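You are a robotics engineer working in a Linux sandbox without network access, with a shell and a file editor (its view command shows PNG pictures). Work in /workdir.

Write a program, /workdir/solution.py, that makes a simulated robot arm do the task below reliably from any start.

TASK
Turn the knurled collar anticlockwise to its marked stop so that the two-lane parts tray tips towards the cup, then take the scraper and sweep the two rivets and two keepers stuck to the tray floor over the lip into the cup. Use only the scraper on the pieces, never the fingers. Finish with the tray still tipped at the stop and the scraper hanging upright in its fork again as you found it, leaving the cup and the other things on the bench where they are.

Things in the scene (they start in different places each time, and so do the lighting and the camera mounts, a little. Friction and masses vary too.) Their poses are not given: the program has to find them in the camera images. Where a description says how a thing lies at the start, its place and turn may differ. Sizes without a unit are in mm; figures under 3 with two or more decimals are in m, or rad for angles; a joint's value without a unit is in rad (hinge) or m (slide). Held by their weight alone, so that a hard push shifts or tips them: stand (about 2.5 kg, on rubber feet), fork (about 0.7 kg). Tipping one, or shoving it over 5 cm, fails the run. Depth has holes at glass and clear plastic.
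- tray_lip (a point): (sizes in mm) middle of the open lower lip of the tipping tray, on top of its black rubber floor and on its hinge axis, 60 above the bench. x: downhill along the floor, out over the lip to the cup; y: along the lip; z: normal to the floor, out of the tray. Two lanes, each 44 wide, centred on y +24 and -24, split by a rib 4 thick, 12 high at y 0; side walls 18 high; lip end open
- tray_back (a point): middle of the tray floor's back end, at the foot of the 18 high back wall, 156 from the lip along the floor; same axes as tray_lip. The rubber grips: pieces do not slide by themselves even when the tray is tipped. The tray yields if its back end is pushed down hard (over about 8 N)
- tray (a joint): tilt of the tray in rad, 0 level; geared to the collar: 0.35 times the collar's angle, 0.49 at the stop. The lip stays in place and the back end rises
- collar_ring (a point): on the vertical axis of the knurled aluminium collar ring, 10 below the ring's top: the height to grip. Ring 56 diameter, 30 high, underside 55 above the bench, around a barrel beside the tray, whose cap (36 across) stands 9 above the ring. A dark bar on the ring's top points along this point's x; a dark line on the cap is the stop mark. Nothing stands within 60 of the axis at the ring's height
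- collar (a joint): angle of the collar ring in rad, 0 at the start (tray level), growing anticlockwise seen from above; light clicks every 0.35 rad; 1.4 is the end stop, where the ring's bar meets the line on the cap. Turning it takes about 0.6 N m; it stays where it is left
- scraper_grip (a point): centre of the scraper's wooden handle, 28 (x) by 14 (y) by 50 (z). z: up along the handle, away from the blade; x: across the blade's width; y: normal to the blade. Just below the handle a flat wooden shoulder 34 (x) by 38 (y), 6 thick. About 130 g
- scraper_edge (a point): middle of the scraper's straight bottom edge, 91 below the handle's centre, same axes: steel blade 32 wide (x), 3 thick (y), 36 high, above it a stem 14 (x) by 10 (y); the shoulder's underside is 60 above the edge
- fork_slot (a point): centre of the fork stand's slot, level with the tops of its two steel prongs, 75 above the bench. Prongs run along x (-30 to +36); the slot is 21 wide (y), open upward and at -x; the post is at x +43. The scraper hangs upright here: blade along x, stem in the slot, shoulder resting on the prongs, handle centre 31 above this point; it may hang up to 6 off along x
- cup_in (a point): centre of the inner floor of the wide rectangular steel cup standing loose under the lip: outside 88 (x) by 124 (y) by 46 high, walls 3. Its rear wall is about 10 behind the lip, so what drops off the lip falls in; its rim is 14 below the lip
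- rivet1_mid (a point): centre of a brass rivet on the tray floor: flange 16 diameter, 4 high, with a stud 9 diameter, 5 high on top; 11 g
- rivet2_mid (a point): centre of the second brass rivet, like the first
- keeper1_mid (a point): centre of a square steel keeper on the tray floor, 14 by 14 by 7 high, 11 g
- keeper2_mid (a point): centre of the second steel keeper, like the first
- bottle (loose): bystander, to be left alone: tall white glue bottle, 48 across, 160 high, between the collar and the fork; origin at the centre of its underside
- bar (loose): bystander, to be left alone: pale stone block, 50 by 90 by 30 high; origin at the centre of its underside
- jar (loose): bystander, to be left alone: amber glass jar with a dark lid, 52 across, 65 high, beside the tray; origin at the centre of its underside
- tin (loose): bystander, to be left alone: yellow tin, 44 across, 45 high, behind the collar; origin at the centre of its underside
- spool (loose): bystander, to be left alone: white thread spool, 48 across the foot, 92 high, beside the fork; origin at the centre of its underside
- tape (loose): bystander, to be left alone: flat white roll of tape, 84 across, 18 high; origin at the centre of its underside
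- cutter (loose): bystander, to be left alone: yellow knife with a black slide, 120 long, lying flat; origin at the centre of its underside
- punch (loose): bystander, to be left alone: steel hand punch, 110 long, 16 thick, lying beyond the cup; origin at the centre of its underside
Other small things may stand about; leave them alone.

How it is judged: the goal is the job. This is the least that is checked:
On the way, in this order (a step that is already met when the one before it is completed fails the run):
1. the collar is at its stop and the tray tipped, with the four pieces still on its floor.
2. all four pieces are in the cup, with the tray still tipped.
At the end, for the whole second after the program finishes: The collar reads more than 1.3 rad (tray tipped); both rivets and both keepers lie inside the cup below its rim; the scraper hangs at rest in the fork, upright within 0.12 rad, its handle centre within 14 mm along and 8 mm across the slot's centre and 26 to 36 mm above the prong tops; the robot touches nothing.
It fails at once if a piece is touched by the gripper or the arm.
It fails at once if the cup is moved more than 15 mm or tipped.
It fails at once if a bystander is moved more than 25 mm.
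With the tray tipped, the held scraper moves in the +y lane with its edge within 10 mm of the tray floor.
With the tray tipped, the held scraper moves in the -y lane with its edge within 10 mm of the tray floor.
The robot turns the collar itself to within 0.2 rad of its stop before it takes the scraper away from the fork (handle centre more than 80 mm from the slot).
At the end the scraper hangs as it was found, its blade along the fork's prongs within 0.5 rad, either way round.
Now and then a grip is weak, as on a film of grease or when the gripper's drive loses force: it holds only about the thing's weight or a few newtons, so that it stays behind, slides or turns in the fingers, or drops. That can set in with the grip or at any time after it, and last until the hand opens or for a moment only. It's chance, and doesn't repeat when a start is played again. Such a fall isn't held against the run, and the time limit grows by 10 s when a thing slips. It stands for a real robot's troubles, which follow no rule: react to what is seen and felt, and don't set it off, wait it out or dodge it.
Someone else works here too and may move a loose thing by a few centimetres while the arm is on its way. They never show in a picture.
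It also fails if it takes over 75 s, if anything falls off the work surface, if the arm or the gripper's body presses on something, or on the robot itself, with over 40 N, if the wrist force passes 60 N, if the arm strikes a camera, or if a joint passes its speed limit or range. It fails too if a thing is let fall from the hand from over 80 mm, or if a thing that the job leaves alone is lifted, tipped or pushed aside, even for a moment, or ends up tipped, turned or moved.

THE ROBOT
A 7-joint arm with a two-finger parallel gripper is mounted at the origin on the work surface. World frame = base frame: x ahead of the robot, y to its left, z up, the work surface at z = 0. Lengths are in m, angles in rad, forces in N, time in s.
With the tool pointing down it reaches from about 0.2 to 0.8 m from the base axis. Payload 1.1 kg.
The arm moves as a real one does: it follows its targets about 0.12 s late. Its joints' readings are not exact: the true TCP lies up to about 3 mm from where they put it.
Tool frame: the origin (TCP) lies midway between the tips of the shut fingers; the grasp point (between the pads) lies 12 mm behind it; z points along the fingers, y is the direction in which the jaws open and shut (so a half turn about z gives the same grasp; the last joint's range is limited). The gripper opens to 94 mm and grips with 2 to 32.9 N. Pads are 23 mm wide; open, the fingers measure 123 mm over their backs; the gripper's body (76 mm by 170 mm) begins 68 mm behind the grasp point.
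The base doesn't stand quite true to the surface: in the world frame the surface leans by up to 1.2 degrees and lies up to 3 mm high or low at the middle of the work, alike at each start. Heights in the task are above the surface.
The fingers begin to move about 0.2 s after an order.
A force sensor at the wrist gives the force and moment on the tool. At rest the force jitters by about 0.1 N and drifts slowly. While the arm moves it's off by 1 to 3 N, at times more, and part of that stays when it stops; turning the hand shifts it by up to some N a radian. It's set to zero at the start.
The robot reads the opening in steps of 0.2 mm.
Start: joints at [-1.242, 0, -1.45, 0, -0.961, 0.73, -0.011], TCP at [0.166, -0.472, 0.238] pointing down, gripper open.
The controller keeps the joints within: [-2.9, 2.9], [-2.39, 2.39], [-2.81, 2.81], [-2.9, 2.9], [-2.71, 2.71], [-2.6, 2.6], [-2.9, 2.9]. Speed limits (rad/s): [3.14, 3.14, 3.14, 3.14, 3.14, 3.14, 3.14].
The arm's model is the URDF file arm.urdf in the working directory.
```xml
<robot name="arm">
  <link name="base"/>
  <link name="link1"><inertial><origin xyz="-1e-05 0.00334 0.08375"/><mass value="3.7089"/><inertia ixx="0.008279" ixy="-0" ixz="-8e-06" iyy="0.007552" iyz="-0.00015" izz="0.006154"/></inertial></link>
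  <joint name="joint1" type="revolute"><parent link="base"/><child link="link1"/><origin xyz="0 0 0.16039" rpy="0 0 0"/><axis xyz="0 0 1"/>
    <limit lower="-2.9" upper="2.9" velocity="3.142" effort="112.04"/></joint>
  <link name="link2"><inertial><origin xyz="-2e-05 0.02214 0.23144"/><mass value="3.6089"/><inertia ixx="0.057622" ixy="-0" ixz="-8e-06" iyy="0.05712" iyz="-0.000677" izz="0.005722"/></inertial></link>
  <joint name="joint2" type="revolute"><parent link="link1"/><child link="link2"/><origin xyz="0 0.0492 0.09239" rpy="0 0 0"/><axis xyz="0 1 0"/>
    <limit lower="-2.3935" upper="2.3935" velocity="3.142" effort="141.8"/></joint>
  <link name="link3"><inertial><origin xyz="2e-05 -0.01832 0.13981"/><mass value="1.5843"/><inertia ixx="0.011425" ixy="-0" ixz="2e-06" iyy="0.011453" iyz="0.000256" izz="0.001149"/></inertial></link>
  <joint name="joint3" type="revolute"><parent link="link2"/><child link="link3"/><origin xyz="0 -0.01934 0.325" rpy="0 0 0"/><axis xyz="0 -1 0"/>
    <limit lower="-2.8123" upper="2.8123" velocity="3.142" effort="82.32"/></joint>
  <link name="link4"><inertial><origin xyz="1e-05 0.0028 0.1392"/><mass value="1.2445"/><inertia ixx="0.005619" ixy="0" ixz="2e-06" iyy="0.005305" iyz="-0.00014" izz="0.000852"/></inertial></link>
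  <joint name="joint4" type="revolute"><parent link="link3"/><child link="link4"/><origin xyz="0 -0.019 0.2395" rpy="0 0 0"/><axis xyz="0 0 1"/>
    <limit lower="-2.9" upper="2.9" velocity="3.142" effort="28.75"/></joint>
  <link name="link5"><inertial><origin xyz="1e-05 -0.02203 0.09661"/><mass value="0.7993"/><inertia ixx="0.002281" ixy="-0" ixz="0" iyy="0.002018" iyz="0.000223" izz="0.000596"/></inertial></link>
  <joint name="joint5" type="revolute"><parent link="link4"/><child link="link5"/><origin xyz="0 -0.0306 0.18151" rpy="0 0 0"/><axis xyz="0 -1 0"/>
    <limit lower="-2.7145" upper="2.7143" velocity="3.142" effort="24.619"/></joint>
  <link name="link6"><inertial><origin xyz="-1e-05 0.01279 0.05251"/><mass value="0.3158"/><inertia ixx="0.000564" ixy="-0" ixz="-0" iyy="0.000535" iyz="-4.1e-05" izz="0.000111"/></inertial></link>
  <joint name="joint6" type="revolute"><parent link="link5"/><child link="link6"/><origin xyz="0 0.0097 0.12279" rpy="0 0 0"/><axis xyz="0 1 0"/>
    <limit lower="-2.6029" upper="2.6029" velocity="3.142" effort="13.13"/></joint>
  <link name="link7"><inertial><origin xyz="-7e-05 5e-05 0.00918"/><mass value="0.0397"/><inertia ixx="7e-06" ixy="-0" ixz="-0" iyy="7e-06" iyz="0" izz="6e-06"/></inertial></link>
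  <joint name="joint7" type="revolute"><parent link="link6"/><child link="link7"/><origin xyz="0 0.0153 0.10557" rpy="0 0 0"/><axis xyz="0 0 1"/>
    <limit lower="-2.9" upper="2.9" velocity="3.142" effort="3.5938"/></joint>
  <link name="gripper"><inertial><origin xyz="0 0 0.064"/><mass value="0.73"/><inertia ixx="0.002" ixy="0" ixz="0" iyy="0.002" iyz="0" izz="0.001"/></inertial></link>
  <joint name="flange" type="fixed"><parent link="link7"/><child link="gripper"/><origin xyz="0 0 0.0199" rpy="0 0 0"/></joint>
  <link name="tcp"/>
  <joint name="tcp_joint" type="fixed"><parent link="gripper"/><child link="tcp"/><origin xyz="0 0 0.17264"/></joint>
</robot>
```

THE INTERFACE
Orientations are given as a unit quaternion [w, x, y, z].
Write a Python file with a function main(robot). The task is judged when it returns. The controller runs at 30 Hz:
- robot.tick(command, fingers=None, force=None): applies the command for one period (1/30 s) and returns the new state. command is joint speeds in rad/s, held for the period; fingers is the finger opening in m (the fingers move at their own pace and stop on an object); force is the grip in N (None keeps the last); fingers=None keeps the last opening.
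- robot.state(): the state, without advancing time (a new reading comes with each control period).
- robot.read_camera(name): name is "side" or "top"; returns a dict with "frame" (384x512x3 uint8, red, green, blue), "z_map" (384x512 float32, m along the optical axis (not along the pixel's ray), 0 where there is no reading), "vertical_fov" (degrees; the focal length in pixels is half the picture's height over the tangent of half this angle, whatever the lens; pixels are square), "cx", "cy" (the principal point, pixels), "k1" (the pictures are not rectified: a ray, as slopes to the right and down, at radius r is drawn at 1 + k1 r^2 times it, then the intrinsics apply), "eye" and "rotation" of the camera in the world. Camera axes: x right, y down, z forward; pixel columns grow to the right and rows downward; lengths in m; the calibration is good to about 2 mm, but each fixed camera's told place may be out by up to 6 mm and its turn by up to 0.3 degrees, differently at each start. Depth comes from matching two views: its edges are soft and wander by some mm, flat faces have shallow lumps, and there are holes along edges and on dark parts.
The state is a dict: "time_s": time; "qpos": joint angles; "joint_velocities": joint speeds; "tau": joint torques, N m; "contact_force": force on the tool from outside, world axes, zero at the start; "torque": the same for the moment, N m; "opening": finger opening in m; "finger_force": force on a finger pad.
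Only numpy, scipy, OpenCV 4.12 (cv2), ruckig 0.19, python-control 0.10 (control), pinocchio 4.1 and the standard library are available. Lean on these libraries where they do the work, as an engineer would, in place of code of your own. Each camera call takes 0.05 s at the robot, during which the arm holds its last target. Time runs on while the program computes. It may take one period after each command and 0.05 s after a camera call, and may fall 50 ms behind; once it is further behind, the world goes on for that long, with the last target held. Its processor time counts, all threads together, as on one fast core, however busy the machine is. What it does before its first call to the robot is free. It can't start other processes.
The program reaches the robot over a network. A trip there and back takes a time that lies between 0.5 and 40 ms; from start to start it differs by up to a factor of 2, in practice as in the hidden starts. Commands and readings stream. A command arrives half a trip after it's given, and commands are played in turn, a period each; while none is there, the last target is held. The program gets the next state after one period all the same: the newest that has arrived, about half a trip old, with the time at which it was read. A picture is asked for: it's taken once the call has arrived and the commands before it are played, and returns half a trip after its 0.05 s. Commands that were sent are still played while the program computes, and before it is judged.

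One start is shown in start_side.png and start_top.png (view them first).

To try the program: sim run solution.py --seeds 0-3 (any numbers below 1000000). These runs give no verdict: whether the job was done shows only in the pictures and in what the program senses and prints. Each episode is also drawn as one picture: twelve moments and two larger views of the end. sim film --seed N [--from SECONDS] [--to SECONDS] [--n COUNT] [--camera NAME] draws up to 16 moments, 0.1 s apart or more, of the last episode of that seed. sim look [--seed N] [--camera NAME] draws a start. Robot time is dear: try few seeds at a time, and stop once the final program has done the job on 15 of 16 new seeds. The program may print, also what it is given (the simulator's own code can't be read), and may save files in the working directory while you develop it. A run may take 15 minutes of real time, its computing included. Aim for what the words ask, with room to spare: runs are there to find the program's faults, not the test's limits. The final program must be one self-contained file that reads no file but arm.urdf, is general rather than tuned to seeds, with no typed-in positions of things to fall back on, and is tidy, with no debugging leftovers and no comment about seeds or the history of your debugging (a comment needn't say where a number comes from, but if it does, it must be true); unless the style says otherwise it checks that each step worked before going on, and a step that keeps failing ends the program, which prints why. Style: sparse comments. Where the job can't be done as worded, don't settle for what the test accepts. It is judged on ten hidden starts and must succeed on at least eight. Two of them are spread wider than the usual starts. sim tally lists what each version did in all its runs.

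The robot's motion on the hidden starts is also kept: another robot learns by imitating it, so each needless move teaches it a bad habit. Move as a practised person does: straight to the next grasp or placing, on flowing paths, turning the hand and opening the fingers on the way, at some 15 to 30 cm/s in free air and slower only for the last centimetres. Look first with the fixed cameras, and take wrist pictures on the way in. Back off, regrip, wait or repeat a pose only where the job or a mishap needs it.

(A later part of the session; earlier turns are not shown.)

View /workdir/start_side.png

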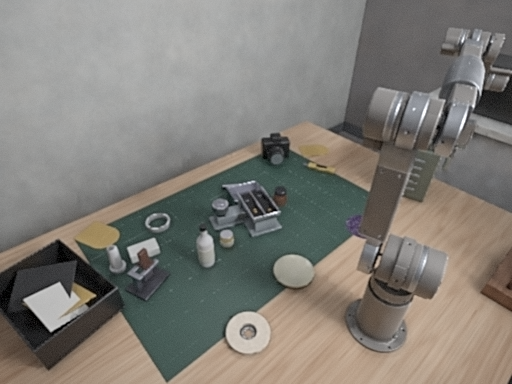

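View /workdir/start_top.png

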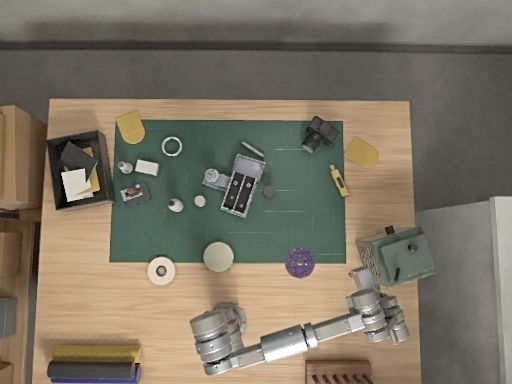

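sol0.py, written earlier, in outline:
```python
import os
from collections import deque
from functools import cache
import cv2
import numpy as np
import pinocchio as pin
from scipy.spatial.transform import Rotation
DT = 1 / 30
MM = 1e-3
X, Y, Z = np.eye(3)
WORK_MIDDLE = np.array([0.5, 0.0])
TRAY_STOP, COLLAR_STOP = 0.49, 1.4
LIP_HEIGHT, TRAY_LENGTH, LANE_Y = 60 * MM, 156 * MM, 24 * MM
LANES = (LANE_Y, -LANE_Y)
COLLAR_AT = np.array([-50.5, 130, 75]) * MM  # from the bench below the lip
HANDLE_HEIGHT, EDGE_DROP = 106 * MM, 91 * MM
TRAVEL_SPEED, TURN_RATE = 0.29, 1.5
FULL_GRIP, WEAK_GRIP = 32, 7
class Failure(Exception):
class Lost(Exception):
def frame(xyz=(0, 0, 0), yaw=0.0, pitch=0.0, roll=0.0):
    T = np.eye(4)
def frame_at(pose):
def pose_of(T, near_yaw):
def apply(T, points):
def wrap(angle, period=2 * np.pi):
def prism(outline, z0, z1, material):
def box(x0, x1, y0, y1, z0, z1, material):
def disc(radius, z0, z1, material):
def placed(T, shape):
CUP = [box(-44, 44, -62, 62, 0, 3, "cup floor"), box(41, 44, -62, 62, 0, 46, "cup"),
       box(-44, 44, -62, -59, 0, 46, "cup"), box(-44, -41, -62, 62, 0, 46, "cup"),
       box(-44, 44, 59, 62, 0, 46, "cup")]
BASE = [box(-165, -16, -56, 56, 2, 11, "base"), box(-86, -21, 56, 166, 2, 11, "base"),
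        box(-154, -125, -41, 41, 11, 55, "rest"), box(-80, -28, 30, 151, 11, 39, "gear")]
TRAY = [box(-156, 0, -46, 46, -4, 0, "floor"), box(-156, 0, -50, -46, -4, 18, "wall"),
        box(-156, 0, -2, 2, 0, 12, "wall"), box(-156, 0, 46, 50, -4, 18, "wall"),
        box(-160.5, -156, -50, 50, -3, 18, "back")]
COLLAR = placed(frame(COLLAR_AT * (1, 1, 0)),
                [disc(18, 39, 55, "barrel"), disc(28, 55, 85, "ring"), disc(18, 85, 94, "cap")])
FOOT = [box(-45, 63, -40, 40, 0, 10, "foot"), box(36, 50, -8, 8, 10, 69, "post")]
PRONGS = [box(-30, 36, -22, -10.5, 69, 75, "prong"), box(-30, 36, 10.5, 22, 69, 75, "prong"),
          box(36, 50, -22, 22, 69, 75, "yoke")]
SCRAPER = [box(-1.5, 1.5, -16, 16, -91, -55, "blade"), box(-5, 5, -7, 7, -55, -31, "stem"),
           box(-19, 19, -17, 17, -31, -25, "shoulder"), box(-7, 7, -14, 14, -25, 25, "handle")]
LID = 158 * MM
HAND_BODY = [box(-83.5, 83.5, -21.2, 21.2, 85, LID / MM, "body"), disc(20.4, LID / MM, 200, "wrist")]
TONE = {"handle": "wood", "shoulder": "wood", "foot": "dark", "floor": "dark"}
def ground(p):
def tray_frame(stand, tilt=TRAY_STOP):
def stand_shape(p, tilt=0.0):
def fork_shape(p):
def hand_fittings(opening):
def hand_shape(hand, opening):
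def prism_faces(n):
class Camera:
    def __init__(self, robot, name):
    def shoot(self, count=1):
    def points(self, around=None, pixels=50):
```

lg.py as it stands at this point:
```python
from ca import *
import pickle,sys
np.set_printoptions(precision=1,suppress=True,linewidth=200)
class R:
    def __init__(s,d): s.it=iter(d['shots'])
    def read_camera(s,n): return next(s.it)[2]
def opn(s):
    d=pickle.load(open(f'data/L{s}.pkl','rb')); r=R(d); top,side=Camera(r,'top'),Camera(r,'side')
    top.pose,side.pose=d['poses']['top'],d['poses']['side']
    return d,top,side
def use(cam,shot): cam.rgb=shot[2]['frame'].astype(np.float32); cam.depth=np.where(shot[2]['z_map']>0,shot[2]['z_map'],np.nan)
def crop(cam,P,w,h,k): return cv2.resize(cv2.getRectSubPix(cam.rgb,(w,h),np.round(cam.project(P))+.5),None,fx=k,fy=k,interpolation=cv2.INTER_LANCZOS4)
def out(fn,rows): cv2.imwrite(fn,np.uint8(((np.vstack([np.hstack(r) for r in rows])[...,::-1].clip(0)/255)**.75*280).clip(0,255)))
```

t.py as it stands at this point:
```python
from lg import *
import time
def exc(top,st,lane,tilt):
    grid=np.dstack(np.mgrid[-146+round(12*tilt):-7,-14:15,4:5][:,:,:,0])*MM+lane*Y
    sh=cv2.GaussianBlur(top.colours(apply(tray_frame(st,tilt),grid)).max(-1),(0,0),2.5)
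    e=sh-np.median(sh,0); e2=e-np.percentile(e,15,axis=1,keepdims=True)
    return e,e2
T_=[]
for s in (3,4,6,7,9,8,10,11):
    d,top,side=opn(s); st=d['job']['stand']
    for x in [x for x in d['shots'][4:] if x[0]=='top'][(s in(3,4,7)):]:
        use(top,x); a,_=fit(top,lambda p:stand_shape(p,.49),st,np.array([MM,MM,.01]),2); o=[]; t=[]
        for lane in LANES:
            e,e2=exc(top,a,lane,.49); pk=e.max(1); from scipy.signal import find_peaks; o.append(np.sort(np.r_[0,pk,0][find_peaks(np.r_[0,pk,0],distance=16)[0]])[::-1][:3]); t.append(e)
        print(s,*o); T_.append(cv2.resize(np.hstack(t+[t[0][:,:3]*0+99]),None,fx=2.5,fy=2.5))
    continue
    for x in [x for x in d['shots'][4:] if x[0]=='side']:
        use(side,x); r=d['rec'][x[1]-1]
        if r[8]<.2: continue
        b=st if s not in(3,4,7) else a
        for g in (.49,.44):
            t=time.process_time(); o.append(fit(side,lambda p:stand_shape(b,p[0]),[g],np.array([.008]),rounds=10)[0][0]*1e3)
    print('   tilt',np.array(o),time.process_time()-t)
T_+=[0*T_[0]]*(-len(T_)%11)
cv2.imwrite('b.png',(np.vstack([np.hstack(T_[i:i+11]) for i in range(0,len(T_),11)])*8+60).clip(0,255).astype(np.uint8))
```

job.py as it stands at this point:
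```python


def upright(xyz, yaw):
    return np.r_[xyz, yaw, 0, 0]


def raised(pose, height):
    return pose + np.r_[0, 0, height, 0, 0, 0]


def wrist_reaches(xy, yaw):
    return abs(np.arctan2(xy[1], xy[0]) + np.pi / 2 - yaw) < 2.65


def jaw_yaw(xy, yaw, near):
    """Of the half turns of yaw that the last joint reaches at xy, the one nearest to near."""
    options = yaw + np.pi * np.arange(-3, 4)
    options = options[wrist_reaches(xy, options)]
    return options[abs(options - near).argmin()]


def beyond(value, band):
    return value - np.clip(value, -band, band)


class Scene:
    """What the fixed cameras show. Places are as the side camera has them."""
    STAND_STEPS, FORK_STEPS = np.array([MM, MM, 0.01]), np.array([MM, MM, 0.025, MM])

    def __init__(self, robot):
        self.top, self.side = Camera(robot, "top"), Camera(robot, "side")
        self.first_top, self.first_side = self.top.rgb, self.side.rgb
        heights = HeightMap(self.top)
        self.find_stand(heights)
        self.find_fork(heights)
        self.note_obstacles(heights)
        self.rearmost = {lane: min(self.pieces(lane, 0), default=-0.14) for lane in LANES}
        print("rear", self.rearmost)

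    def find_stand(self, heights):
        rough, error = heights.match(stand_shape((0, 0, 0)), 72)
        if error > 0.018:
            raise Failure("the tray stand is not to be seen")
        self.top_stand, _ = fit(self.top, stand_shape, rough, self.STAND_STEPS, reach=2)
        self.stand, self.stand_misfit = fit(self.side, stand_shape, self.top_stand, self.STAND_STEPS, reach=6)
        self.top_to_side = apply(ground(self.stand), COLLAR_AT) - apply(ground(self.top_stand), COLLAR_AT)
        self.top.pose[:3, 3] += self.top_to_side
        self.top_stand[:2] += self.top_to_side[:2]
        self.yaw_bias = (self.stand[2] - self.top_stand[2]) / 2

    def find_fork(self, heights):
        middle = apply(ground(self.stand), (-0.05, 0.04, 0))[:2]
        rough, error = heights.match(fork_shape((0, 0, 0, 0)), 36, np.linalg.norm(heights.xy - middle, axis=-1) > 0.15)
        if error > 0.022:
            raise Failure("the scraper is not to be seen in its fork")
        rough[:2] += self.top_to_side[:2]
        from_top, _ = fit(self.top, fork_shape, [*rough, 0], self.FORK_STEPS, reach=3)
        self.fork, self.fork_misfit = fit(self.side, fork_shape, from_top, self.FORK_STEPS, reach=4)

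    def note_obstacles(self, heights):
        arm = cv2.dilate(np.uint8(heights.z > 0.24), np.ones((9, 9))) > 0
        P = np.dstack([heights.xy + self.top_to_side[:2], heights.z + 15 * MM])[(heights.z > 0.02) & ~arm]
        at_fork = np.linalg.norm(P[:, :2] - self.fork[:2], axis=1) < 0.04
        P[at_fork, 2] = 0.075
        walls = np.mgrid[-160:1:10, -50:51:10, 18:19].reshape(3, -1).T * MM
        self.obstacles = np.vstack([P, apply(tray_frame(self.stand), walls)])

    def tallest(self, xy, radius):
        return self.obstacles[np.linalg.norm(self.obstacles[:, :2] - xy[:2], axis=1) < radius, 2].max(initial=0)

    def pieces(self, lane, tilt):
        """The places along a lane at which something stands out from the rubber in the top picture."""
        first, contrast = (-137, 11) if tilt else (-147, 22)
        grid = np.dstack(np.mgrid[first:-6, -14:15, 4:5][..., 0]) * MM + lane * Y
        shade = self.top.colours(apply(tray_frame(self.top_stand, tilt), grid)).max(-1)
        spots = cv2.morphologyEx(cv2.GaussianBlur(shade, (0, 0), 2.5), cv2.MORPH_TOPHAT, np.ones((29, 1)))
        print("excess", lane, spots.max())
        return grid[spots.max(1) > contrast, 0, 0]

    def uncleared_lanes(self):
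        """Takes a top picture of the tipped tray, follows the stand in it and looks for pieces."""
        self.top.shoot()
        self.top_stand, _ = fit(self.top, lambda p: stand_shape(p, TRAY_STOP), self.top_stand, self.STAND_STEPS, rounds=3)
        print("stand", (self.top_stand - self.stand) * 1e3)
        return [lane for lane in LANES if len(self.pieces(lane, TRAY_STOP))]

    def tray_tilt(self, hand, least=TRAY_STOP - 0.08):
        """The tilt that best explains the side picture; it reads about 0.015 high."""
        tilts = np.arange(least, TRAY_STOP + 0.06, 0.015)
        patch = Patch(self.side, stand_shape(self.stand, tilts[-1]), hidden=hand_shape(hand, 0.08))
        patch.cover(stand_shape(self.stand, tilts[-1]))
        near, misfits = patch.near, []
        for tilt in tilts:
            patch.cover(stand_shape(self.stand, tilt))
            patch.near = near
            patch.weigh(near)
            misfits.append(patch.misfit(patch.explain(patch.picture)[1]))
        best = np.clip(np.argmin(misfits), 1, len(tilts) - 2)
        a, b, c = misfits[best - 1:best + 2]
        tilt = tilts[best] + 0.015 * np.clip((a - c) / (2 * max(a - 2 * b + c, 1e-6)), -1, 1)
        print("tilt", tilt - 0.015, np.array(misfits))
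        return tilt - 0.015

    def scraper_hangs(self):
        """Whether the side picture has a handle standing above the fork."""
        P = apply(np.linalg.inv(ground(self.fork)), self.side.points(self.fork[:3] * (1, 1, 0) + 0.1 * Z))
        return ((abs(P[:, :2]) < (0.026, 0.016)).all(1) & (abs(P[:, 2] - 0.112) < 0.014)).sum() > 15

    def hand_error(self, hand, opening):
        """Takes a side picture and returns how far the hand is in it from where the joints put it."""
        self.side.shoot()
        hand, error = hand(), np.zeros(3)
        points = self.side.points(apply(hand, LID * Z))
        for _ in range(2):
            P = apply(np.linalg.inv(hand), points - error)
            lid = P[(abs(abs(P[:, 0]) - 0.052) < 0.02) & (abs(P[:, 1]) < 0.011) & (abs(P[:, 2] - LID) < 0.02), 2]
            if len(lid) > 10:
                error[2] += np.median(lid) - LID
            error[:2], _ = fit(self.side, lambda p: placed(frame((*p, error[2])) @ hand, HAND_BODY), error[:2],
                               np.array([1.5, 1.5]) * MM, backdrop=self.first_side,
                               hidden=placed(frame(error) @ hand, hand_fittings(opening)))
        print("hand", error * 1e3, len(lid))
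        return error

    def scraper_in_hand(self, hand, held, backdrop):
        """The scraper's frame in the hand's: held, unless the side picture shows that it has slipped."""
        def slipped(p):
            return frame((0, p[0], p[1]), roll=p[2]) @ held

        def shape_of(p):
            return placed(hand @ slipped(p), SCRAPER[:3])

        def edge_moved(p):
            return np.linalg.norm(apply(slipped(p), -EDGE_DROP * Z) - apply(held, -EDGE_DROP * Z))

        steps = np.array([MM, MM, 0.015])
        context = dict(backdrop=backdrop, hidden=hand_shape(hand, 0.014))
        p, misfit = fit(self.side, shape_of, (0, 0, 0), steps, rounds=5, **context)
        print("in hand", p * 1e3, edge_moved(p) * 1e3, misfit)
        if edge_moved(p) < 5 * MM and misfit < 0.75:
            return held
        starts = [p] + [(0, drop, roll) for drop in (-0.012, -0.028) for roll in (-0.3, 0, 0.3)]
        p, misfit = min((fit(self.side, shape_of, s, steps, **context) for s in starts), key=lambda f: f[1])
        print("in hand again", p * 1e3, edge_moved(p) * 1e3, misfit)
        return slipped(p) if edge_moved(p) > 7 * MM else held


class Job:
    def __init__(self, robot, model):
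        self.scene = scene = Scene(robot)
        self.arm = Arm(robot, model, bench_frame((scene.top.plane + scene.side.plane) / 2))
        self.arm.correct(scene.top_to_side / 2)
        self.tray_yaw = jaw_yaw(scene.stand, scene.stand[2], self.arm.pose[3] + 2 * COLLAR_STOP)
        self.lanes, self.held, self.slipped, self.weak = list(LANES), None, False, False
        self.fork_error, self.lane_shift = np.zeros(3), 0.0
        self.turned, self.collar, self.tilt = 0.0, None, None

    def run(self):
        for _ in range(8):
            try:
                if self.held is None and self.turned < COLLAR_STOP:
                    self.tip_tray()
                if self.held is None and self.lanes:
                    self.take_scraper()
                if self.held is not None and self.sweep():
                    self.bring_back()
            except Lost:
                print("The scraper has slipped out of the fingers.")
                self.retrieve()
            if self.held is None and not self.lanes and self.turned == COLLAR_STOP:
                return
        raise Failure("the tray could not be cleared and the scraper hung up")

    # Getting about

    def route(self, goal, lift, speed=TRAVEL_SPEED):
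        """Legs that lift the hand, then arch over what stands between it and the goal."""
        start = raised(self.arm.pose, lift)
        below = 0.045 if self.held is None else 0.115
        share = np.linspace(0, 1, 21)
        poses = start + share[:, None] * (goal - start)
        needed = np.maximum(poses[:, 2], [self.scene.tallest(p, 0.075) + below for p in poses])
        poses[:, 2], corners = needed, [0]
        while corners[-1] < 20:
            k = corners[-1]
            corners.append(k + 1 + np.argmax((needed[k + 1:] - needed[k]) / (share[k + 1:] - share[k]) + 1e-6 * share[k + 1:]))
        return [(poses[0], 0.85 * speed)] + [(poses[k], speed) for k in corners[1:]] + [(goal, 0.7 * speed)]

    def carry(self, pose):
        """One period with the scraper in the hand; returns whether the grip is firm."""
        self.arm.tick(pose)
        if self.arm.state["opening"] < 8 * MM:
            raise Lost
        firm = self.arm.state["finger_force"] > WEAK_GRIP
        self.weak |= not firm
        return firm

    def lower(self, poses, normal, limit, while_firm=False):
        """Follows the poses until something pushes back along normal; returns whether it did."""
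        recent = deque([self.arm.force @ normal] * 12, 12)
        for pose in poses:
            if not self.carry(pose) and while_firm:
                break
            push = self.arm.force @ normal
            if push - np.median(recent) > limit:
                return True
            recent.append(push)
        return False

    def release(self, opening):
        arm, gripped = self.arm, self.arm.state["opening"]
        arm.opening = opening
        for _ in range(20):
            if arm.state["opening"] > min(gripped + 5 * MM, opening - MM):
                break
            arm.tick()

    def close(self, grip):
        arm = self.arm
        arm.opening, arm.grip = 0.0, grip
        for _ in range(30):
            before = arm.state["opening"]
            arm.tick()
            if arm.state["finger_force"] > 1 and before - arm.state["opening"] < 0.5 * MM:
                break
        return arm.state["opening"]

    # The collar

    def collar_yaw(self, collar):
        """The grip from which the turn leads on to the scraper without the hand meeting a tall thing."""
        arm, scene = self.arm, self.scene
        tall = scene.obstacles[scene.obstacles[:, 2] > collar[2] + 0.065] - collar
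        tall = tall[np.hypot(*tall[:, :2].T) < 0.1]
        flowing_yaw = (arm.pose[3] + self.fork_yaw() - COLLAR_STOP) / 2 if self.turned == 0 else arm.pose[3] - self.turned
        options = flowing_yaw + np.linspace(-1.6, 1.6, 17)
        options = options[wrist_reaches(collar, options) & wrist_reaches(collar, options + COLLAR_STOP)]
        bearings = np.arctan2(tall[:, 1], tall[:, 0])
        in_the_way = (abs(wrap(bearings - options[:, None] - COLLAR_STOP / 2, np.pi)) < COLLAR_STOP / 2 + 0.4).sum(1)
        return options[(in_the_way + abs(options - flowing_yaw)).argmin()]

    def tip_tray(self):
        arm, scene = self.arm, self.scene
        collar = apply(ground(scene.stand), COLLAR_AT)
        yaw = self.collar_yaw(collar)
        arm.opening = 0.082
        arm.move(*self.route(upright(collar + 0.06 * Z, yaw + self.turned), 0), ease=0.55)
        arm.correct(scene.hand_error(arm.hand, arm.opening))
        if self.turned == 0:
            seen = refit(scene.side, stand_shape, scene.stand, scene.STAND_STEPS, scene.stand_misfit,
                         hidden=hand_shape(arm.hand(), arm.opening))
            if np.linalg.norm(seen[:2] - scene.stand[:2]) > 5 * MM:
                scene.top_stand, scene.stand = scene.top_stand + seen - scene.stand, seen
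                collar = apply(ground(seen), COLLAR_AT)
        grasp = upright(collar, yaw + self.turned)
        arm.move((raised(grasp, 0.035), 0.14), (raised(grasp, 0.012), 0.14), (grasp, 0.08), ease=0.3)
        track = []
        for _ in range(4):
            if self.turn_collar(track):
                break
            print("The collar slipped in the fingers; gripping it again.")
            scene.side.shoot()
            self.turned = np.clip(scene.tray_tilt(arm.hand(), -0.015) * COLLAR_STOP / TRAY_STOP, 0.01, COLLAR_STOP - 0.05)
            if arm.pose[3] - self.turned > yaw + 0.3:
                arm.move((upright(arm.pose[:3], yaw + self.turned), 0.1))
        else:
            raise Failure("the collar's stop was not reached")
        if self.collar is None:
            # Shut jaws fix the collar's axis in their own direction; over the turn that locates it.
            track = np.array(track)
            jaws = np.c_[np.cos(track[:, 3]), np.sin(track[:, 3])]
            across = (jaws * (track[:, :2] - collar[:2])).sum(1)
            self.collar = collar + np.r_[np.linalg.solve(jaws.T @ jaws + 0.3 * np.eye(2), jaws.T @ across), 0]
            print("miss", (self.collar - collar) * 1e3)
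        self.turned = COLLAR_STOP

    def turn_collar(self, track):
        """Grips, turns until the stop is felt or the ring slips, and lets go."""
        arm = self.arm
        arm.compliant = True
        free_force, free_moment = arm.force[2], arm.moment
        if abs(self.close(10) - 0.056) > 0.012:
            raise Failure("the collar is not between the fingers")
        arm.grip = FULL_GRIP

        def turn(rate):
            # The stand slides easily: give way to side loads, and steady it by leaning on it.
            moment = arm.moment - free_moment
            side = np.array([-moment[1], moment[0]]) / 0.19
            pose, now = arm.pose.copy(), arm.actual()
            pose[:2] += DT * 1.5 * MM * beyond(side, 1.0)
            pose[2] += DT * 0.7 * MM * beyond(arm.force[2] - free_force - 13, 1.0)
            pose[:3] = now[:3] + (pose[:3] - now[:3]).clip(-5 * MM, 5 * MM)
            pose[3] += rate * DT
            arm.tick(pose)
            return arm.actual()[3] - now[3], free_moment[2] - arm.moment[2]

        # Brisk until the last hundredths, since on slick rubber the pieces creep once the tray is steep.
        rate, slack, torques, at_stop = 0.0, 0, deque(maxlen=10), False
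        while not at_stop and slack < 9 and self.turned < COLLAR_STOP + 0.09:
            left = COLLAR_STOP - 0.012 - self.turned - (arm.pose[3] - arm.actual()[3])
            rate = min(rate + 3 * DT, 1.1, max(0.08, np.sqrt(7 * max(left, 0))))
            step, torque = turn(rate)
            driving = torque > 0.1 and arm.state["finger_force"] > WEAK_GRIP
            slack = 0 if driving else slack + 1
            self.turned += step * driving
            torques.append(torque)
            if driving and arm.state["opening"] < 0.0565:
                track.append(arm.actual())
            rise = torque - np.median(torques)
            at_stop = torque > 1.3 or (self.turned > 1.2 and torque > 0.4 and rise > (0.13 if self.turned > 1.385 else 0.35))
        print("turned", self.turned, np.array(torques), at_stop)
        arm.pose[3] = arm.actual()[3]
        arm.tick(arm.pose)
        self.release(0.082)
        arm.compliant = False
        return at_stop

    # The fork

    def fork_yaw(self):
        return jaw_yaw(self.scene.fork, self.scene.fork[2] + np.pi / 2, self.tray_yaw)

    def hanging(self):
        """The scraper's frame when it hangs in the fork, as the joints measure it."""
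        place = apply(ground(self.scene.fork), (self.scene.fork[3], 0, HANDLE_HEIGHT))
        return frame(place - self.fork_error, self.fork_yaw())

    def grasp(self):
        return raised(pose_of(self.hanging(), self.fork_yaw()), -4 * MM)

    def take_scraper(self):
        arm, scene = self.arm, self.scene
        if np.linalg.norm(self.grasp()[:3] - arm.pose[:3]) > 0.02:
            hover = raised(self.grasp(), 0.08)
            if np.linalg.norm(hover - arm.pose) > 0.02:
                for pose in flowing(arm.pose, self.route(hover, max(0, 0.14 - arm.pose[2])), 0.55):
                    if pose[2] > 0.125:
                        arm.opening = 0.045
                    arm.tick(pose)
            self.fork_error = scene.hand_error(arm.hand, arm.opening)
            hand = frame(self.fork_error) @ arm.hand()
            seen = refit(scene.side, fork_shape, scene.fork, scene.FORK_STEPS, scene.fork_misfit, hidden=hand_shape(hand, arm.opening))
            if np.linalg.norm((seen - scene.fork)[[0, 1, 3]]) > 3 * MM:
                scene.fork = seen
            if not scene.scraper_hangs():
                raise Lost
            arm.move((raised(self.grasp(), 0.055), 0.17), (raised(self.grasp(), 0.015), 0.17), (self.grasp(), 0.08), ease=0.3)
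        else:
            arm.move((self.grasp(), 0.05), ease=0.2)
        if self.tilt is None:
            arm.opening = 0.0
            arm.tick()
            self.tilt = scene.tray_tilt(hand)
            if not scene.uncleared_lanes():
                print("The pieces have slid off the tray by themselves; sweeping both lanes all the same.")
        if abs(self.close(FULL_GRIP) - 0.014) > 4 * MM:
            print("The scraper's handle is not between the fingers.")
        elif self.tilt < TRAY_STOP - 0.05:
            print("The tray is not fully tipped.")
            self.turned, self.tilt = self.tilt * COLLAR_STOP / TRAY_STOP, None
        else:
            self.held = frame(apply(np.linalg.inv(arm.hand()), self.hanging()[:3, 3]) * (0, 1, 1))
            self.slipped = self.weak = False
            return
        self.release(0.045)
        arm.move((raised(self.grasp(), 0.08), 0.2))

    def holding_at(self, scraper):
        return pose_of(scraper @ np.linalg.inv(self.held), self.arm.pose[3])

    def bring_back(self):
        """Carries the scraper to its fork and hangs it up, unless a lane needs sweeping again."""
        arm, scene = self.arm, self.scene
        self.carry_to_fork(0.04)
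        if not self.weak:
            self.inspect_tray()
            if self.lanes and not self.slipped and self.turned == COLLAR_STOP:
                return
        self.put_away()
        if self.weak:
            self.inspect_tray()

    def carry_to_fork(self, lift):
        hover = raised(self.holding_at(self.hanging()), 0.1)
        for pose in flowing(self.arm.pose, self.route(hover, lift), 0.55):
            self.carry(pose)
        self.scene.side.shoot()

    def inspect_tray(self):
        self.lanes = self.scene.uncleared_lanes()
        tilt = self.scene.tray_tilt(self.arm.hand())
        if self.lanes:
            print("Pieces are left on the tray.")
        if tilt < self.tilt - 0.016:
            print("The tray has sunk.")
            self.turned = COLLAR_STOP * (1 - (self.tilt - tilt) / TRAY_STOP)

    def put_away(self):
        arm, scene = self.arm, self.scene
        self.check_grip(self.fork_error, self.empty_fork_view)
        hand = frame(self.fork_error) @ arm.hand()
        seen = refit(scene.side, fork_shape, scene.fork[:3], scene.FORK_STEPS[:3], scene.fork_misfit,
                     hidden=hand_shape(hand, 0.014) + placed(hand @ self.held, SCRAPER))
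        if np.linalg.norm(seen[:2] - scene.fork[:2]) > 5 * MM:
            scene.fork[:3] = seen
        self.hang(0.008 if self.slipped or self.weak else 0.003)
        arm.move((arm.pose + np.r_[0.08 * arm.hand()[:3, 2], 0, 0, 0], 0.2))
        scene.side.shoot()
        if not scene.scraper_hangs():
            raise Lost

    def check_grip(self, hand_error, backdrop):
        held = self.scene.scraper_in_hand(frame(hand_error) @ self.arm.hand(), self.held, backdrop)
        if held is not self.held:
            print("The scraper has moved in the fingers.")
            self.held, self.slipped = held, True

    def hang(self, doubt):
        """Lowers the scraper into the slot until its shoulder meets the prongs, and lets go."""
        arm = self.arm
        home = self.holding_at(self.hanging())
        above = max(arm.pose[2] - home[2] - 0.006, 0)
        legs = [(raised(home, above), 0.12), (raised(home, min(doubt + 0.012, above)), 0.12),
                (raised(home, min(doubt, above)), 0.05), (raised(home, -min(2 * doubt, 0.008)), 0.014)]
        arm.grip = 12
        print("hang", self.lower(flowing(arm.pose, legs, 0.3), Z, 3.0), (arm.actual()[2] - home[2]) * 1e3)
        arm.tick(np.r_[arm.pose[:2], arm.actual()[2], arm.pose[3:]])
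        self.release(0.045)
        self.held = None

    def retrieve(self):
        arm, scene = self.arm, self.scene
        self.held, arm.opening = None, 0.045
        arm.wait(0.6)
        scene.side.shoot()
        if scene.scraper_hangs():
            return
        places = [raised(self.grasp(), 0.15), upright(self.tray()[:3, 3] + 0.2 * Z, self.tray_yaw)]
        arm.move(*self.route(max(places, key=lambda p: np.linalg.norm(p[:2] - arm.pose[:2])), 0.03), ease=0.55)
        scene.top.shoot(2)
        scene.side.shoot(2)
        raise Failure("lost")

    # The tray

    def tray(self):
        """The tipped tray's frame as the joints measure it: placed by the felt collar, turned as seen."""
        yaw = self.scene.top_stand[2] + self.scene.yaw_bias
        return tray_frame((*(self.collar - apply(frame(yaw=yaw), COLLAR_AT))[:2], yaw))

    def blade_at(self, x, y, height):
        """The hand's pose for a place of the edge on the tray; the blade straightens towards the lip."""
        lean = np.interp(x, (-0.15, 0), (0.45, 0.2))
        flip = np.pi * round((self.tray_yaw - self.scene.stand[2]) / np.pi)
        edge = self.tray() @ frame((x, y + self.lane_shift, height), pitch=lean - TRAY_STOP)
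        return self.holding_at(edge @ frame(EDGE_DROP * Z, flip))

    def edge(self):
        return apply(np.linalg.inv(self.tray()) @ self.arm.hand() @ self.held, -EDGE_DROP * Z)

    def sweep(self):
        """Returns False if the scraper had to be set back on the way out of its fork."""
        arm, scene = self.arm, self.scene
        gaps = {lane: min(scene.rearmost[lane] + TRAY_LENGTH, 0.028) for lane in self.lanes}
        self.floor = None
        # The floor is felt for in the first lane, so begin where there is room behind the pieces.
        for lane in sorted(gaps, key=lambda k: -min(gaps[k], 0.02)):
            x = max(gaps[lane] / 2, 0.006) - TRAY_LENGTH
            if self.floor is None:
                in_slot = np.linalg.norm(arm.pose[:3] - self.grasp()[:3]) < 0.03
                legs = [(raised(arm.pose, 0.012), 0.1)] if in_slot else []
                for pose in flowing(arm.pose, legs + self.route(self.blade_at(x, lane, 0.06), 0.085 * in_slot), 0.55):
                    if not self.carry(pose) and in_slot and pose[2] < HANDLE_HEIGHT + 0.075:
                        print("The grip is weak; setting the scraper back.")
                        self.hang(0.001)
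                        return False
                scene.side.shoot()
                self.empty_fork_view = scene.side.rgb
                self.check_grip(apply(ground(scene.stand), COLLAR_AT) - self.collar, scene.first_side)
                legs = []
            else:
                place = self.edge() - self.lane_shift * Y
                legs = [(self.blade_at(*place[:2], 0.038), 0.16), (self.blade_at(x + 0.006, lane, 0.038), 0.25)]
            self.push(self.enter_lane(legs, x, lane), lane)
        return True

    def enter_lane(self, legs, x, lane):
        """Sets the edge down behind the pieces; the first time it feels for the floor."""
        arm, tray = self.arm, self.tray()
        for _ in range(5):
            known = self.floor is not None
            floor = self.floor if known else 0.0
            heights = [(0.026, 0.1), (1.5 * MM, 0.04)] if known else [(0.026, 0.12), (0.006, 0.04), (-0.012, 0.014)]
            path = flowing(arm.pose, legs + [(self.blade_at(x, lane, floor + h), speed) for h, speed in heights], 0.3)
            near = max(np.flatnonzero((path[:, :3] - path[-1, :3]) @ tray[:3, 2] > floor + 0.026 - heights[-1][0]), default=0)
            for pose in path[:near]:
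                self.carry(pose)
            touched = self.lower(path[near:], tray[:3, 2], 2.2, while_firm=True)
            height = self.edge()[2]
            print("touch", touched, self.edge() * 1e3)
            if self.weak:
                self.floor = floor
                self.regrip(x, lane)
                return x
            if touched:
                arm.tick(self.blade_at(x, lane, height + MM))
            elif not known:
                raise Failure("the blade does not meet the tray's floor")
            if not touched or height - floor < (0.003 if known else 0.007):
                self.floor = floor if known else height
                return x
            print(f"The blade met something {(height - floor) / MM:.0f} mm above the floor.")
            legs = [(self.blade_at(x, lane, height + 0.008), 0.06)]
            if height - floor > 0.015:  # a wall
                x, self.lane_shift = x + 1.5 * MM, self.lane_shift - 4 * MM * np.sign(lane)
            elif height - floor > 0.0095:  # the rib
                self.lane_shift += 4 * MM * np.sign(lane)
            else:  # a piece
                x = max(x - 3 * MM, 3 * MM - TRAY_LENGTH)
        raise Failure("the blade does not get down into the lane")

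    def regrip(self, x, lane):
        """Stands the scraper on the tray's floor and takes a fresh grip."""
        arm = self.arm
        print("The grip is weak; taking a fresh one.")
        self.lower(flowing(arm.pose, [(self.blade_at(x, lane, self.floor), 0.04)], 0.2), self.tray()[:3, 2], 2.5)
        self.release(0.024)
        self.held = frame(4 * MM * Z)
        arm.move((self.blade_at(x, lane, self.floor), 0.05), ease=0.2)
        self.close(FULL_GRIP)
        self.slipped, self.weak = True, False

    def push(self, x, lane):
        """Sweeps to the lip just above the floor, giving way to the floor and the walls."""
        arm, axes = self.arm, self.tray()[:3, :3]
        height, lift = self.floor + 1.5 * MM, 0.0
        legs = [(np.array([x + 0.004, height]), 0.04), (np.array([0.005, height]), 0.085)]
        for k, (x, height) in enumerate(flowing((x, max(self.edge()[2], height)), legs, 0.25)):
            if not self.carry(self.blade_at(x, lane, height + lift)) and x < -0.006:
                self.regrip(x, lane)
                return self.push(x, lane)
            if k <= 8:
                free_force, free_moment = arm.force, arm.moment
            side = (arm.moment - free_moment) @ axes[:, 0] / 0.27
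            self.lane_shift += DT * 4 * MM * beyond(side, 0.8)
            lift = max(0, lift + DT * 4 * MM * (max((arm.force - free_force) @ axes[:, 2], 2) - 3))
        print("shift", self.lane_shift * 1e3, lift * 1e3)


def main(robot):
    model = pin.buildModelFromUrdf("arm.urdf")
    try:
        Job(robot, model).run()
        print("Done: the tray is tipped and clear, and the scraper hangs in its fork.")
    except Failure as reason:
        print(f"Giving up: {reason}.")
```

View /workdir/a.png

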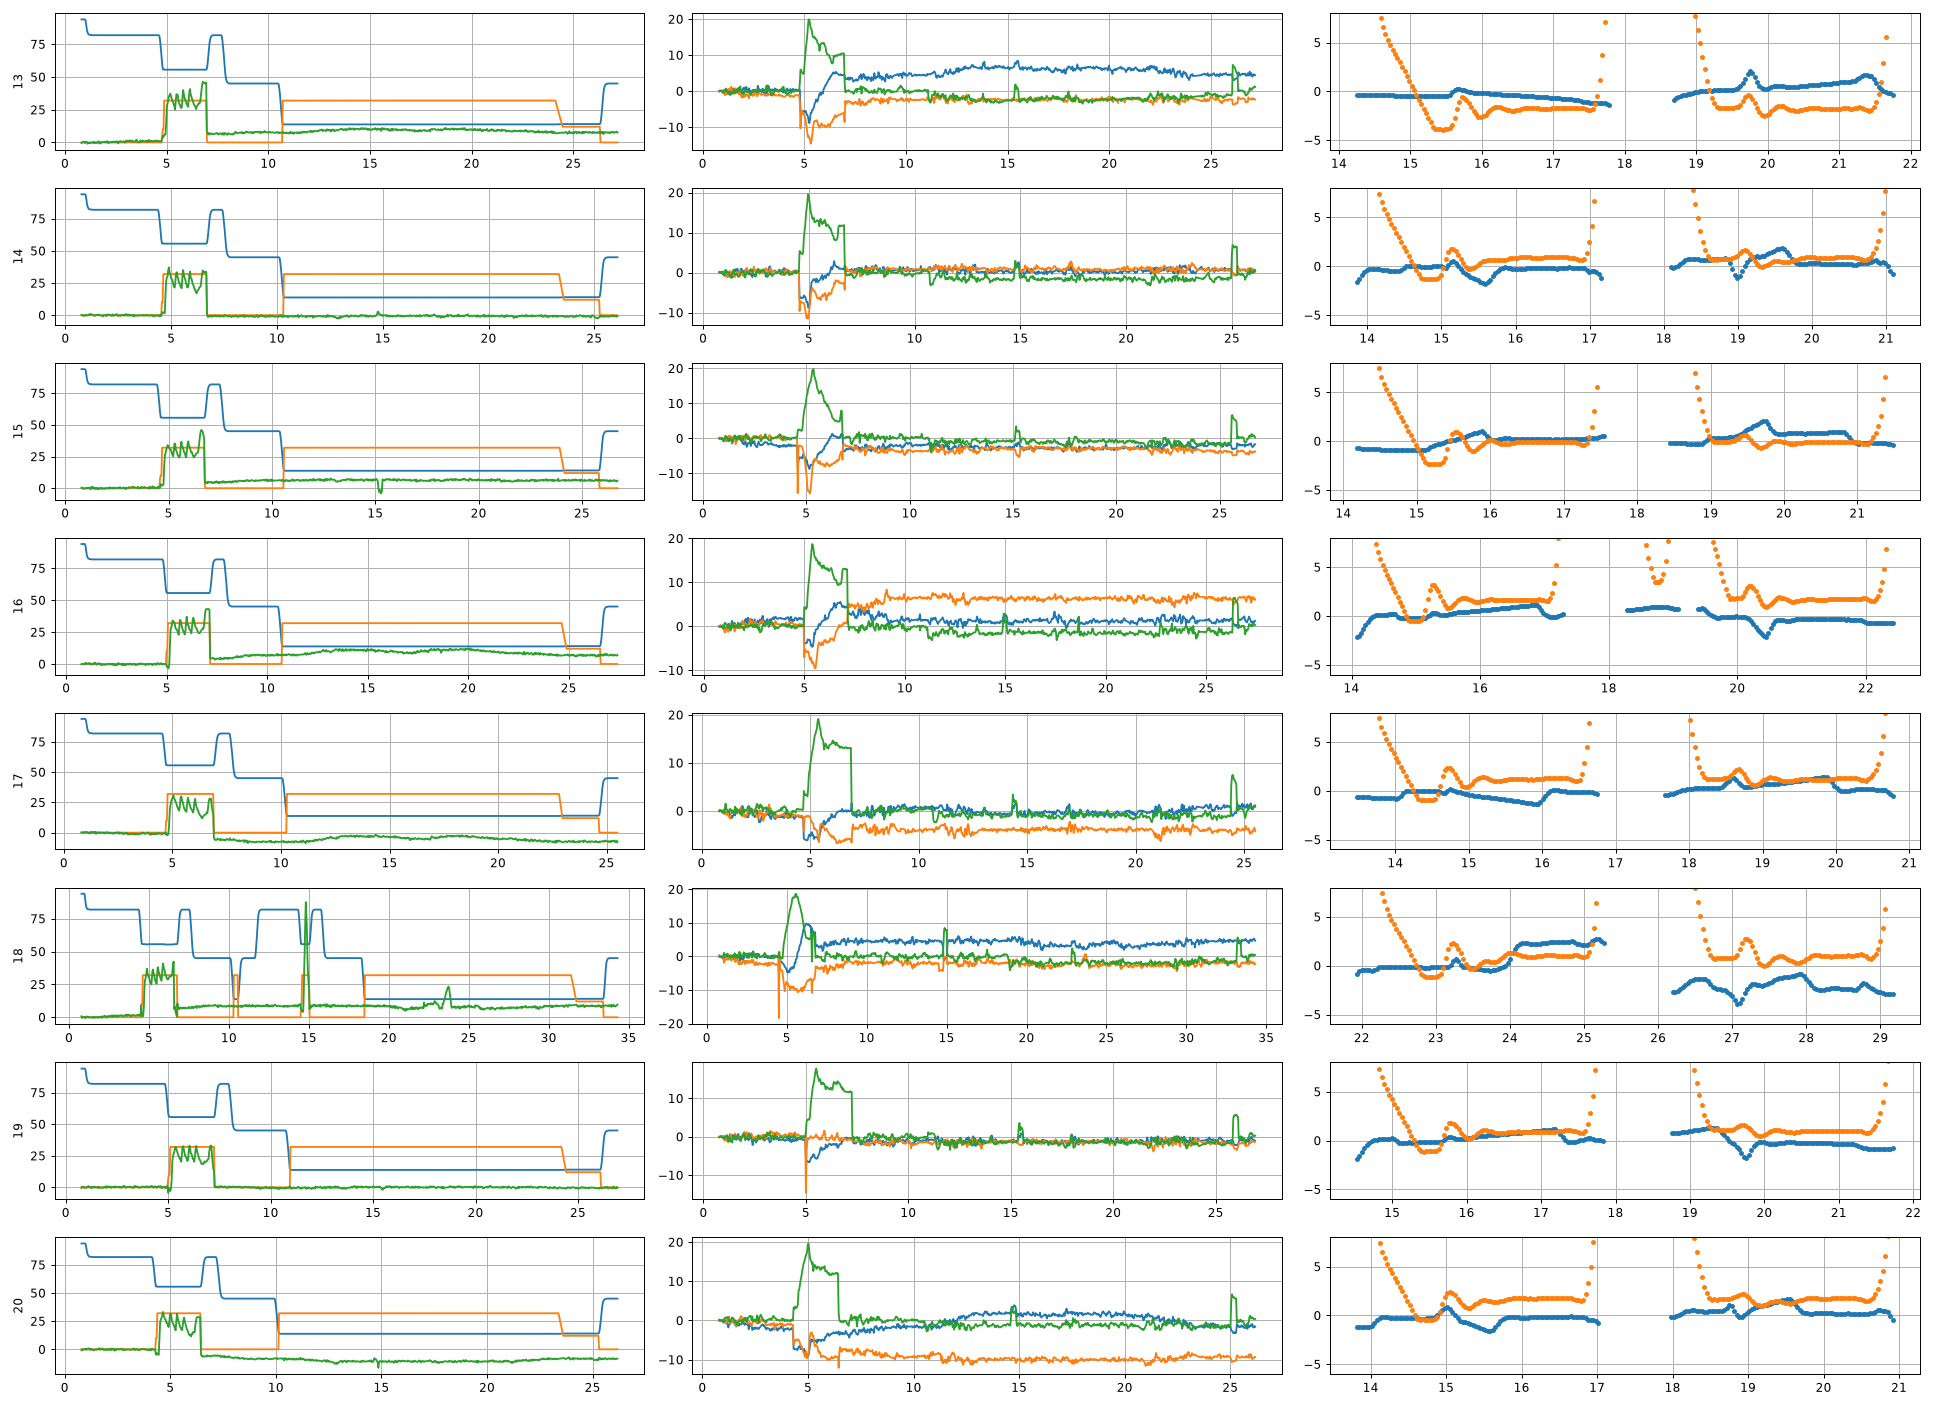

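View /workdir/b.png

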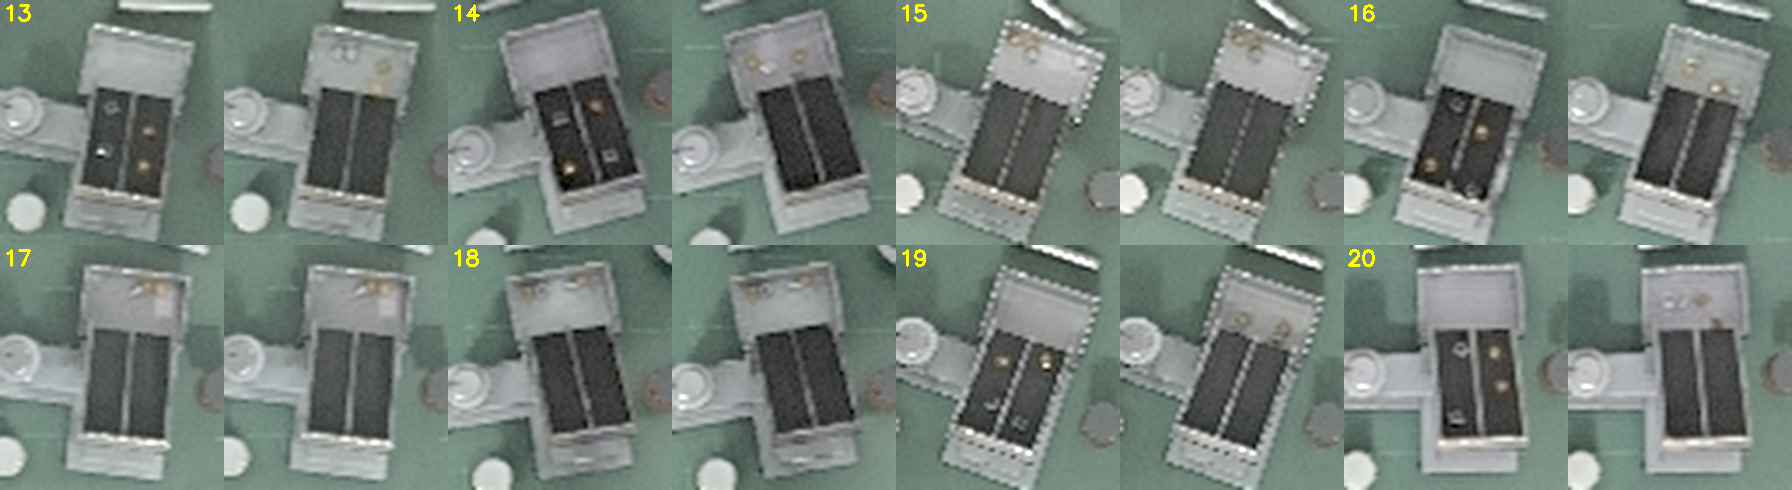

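```bash
cd /workdir; cat > t.py <<'E'
from sol0 import *
from lg import opn,use,crop,out
import pickle
np.set_printoptions(precision=1,suppress=True,linewidth=200)
M=pin.buildModelFromUrdf('arm.urdf')
def handT(d,t):
    q=d['ticks'][t[1]-1][3]['qpos']*.3+.7*d['ticks'][t[1]][3]['qpos']
    class RR:
        def state(s): return dict(qpos=q)
    a=Arm(RR(),M,d['bench']); return frame_at(a.pose)
def along(cam,T,hw):
    Ti=np.linalg.inv(T); o=apply(Ti,cam.pose[:3,3]); uv=cam.project(apply(T,(0,0,.113))).astype(int)
    w=np.s_[max(uv[1]-50,0):uv[1]+50,max(uv[0]-50,0):uv[0]+50]
    d=cam.rays[w]@(Ti[:3,:3]@cam.pose[:3,:3]).T
    a,b=(np.array([-.0835,-hw,.085])-o)/d,(np.array([.0835,hw,.158])-o)/d
    t0,t1=np.minimum(a,b).max(-1),np.maximum(a,b).min(-1)
    m=cv2.erode(np.uint8(t0<t1),np.ones((7,7)))>0
    r=(cam.depth[w]-t0)[m]; r=r[abs(r)<.03]
    return np.median(r)
tiles=[];O=[]
for s in (6,9,13,14,15,16,17,19,20):
    d,top,side=opn(s); bg=side.rgb.copy(); S=[x for x in d['shots'][4:] if x[0]=='side']; o=[]
    truth=apply(ground(d['job']['stand']),COLLAR_AT)-d['job']['collar']
    for k in (0,1):
        use(side,S[k]); T=handT(d,S[k]); v=T[:3,3]+.11*Z-side.pose[:3,3]; v/=np.linalg.norm(v); u=np.cross(v,Z); u/=np.linalg.norm(u); B=np.c_[u,np.cross(u,v)]
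        p,_=fit(side,lambda p:placed(frame(B@p)@T,HAND_BODY),[0,0],np.array([MM,MM]),backdrop=bg,hidden=placed(T,hand_fittings(.06)))
        e=B@p; e=e+v*along(side,frame(e)@T,.018); o.append((e-truth*(k==0))*1e3)
    print(s,truth*1e3,*o,d['job']['fork_error']*1e3,round(d['job']['floor']*1e3,1)); O.append(o[0])
    if s>12:
      for k in (2,3): use(side,S[k]); tiles.append(crop(side,handT(d,S[3])[:3,3]-.05*Z,50,60,5))
print(np.mean(O,0),np.std(O,0))
out('b.png',[tiles[0::2],tiles[1::2]])
E
python t.py
cat > e3.py <<'E'

def probe(j,x,lane):
    arm=j.arm; ax=j.tray()[:3,:3]; res=[]; h=j.floor+.004
    arm.move((j.blade_at(x,lane,h),.02)); arm.wait(.3)
    for dx,dy in ((0,.013),(0,-.013),(-.02,0)):
        m0=arm.moment
        for p in flowing(arm.pose,[(j.blade_at(x+dx,lane+dy,h),.008)],.2):
            arm.tick(p)
            if np.linalg.norm(arm.moment-m0)>.22: break
        res.append(j.edge()*1e3); arm.move((j.blade_at(x,lane,h),.03),ease=.2); arm.wait(.2)
    print('PROBE centre %.1f play %.1f wall %.1f'%((res[0][1]+res[1][1])/2-lane*1e3,res[0][1]-res[1][1],res[2][0]+154.5)); raise Failure('probe')
Job.push=probe
E
cat core.py armx.py job.py logx.py e3.py dev.py > exp.py; sim run exp.py --seeds 21-25 | grep -E "PROBE|^seed.*(ran|stop)|in hand|weak|miss"; rm data/log_*
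```

View /workdir/b.png

```text
6 [-0.1 -0.7  0. ] [0.  1.3 2.2] [-1.7  1.   1.3] [-0.8  1.3  0.1] -2.7
9 [-2.7  3.5  0. ] [ 1.6 -2.4  2.1] [-4.7 -1.1  0.9] [-5.7  1.4  0.4] 0.3
13 [-4.6  5.8  0. ] [ 2.2 -3.6  4.6] [-1.8  2.5  3.1] [-4.9  5.3  3.6] -3.8
14 [-3.9  4.5  0. ] [ 0.3 -1.4  3.8] [-3.3  4.1  0.1] [-4.   5.6 -0.1] -1.2
15 [-5.1  3.2  0. ] [0.8 1.4 6.8] [-6.   6.3  8.1] [-3.1  6.   3.2] -2.2
16 [-4.3  3.2  0. ] [ 0.9 -0.9  3.3] [-3.1  0.4  1.3] [-3.9  1.  -0.7] -0.4
17 [-0.7  1.2  0. ] [ 0.4 -0.5  2. ] [-0.7 -0.2  2.8] [-0.3 -0.   1. ] -0.8
19 [0.5 1.2 0. ] [ 0.  -1.2  1.1] [-2.3 -1.4  2.5] [-0.7 -1.1  0.3] -1.1
20 [-0.9  0.9  0. ] [-0.1 -0.2  0.5] [-1.5 -2.1 -1.5] [-2.2 -0.6 -1.7] -0.3
[ 0.7 -0.8  2.9] [0.7 1.5 1.8]
seed 21: ran (22.61 s, 0.61 s of it while the program computed)
    miss [ 0.411 -1.235  0.   ]
    in hand [2.048 0.889 6.22 ] 2.741676285458871 0.30413562
    PROBE centre 1.1 play 12.4 wall -0.6
seed 22: ran (23.43 s, 0.52 s of it while the program computed)
    miss [ 3.195 -3.239  0.   ]
    in hand [-1.794  2.424 24.809] 2.4926774372080085 0.269872
    PROBE centre 0.8 play 12.3 wall -0.4
seed 23: ran (22.78 s, 0.54 s of it while the program computed)
    miss [ 0.236 -0.885  0.   ]
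    in hand [-2.101  4.176 -6.327] 4.947026574756192 0.3848018
    PROBE centre 0.4 play 12.3 wall -0.9
seed 24: ran (22.0 s, 0.6 s of it while the program computed)
    miss [ 1.611 -1.189  0.   ]
    in hand [-6.86   1.023 13.035] 5.810553337356797 0.38770673
    in hand again [-8.524  0.964 42.034] 4.955534729714774 0.38636336
    PROBE centre -2.4 play 12.3 wall -0.7
seed 25: ran (23.72 s, 0.51 s of it while the program computed)
    miss [ 1.951 -1.589  0.   ]
    in hand [-3.176  1.215 -4.549] 3.775193077097653 0.26430026
    PROBE centre 0.4 play 12.3 wall -0.8
```

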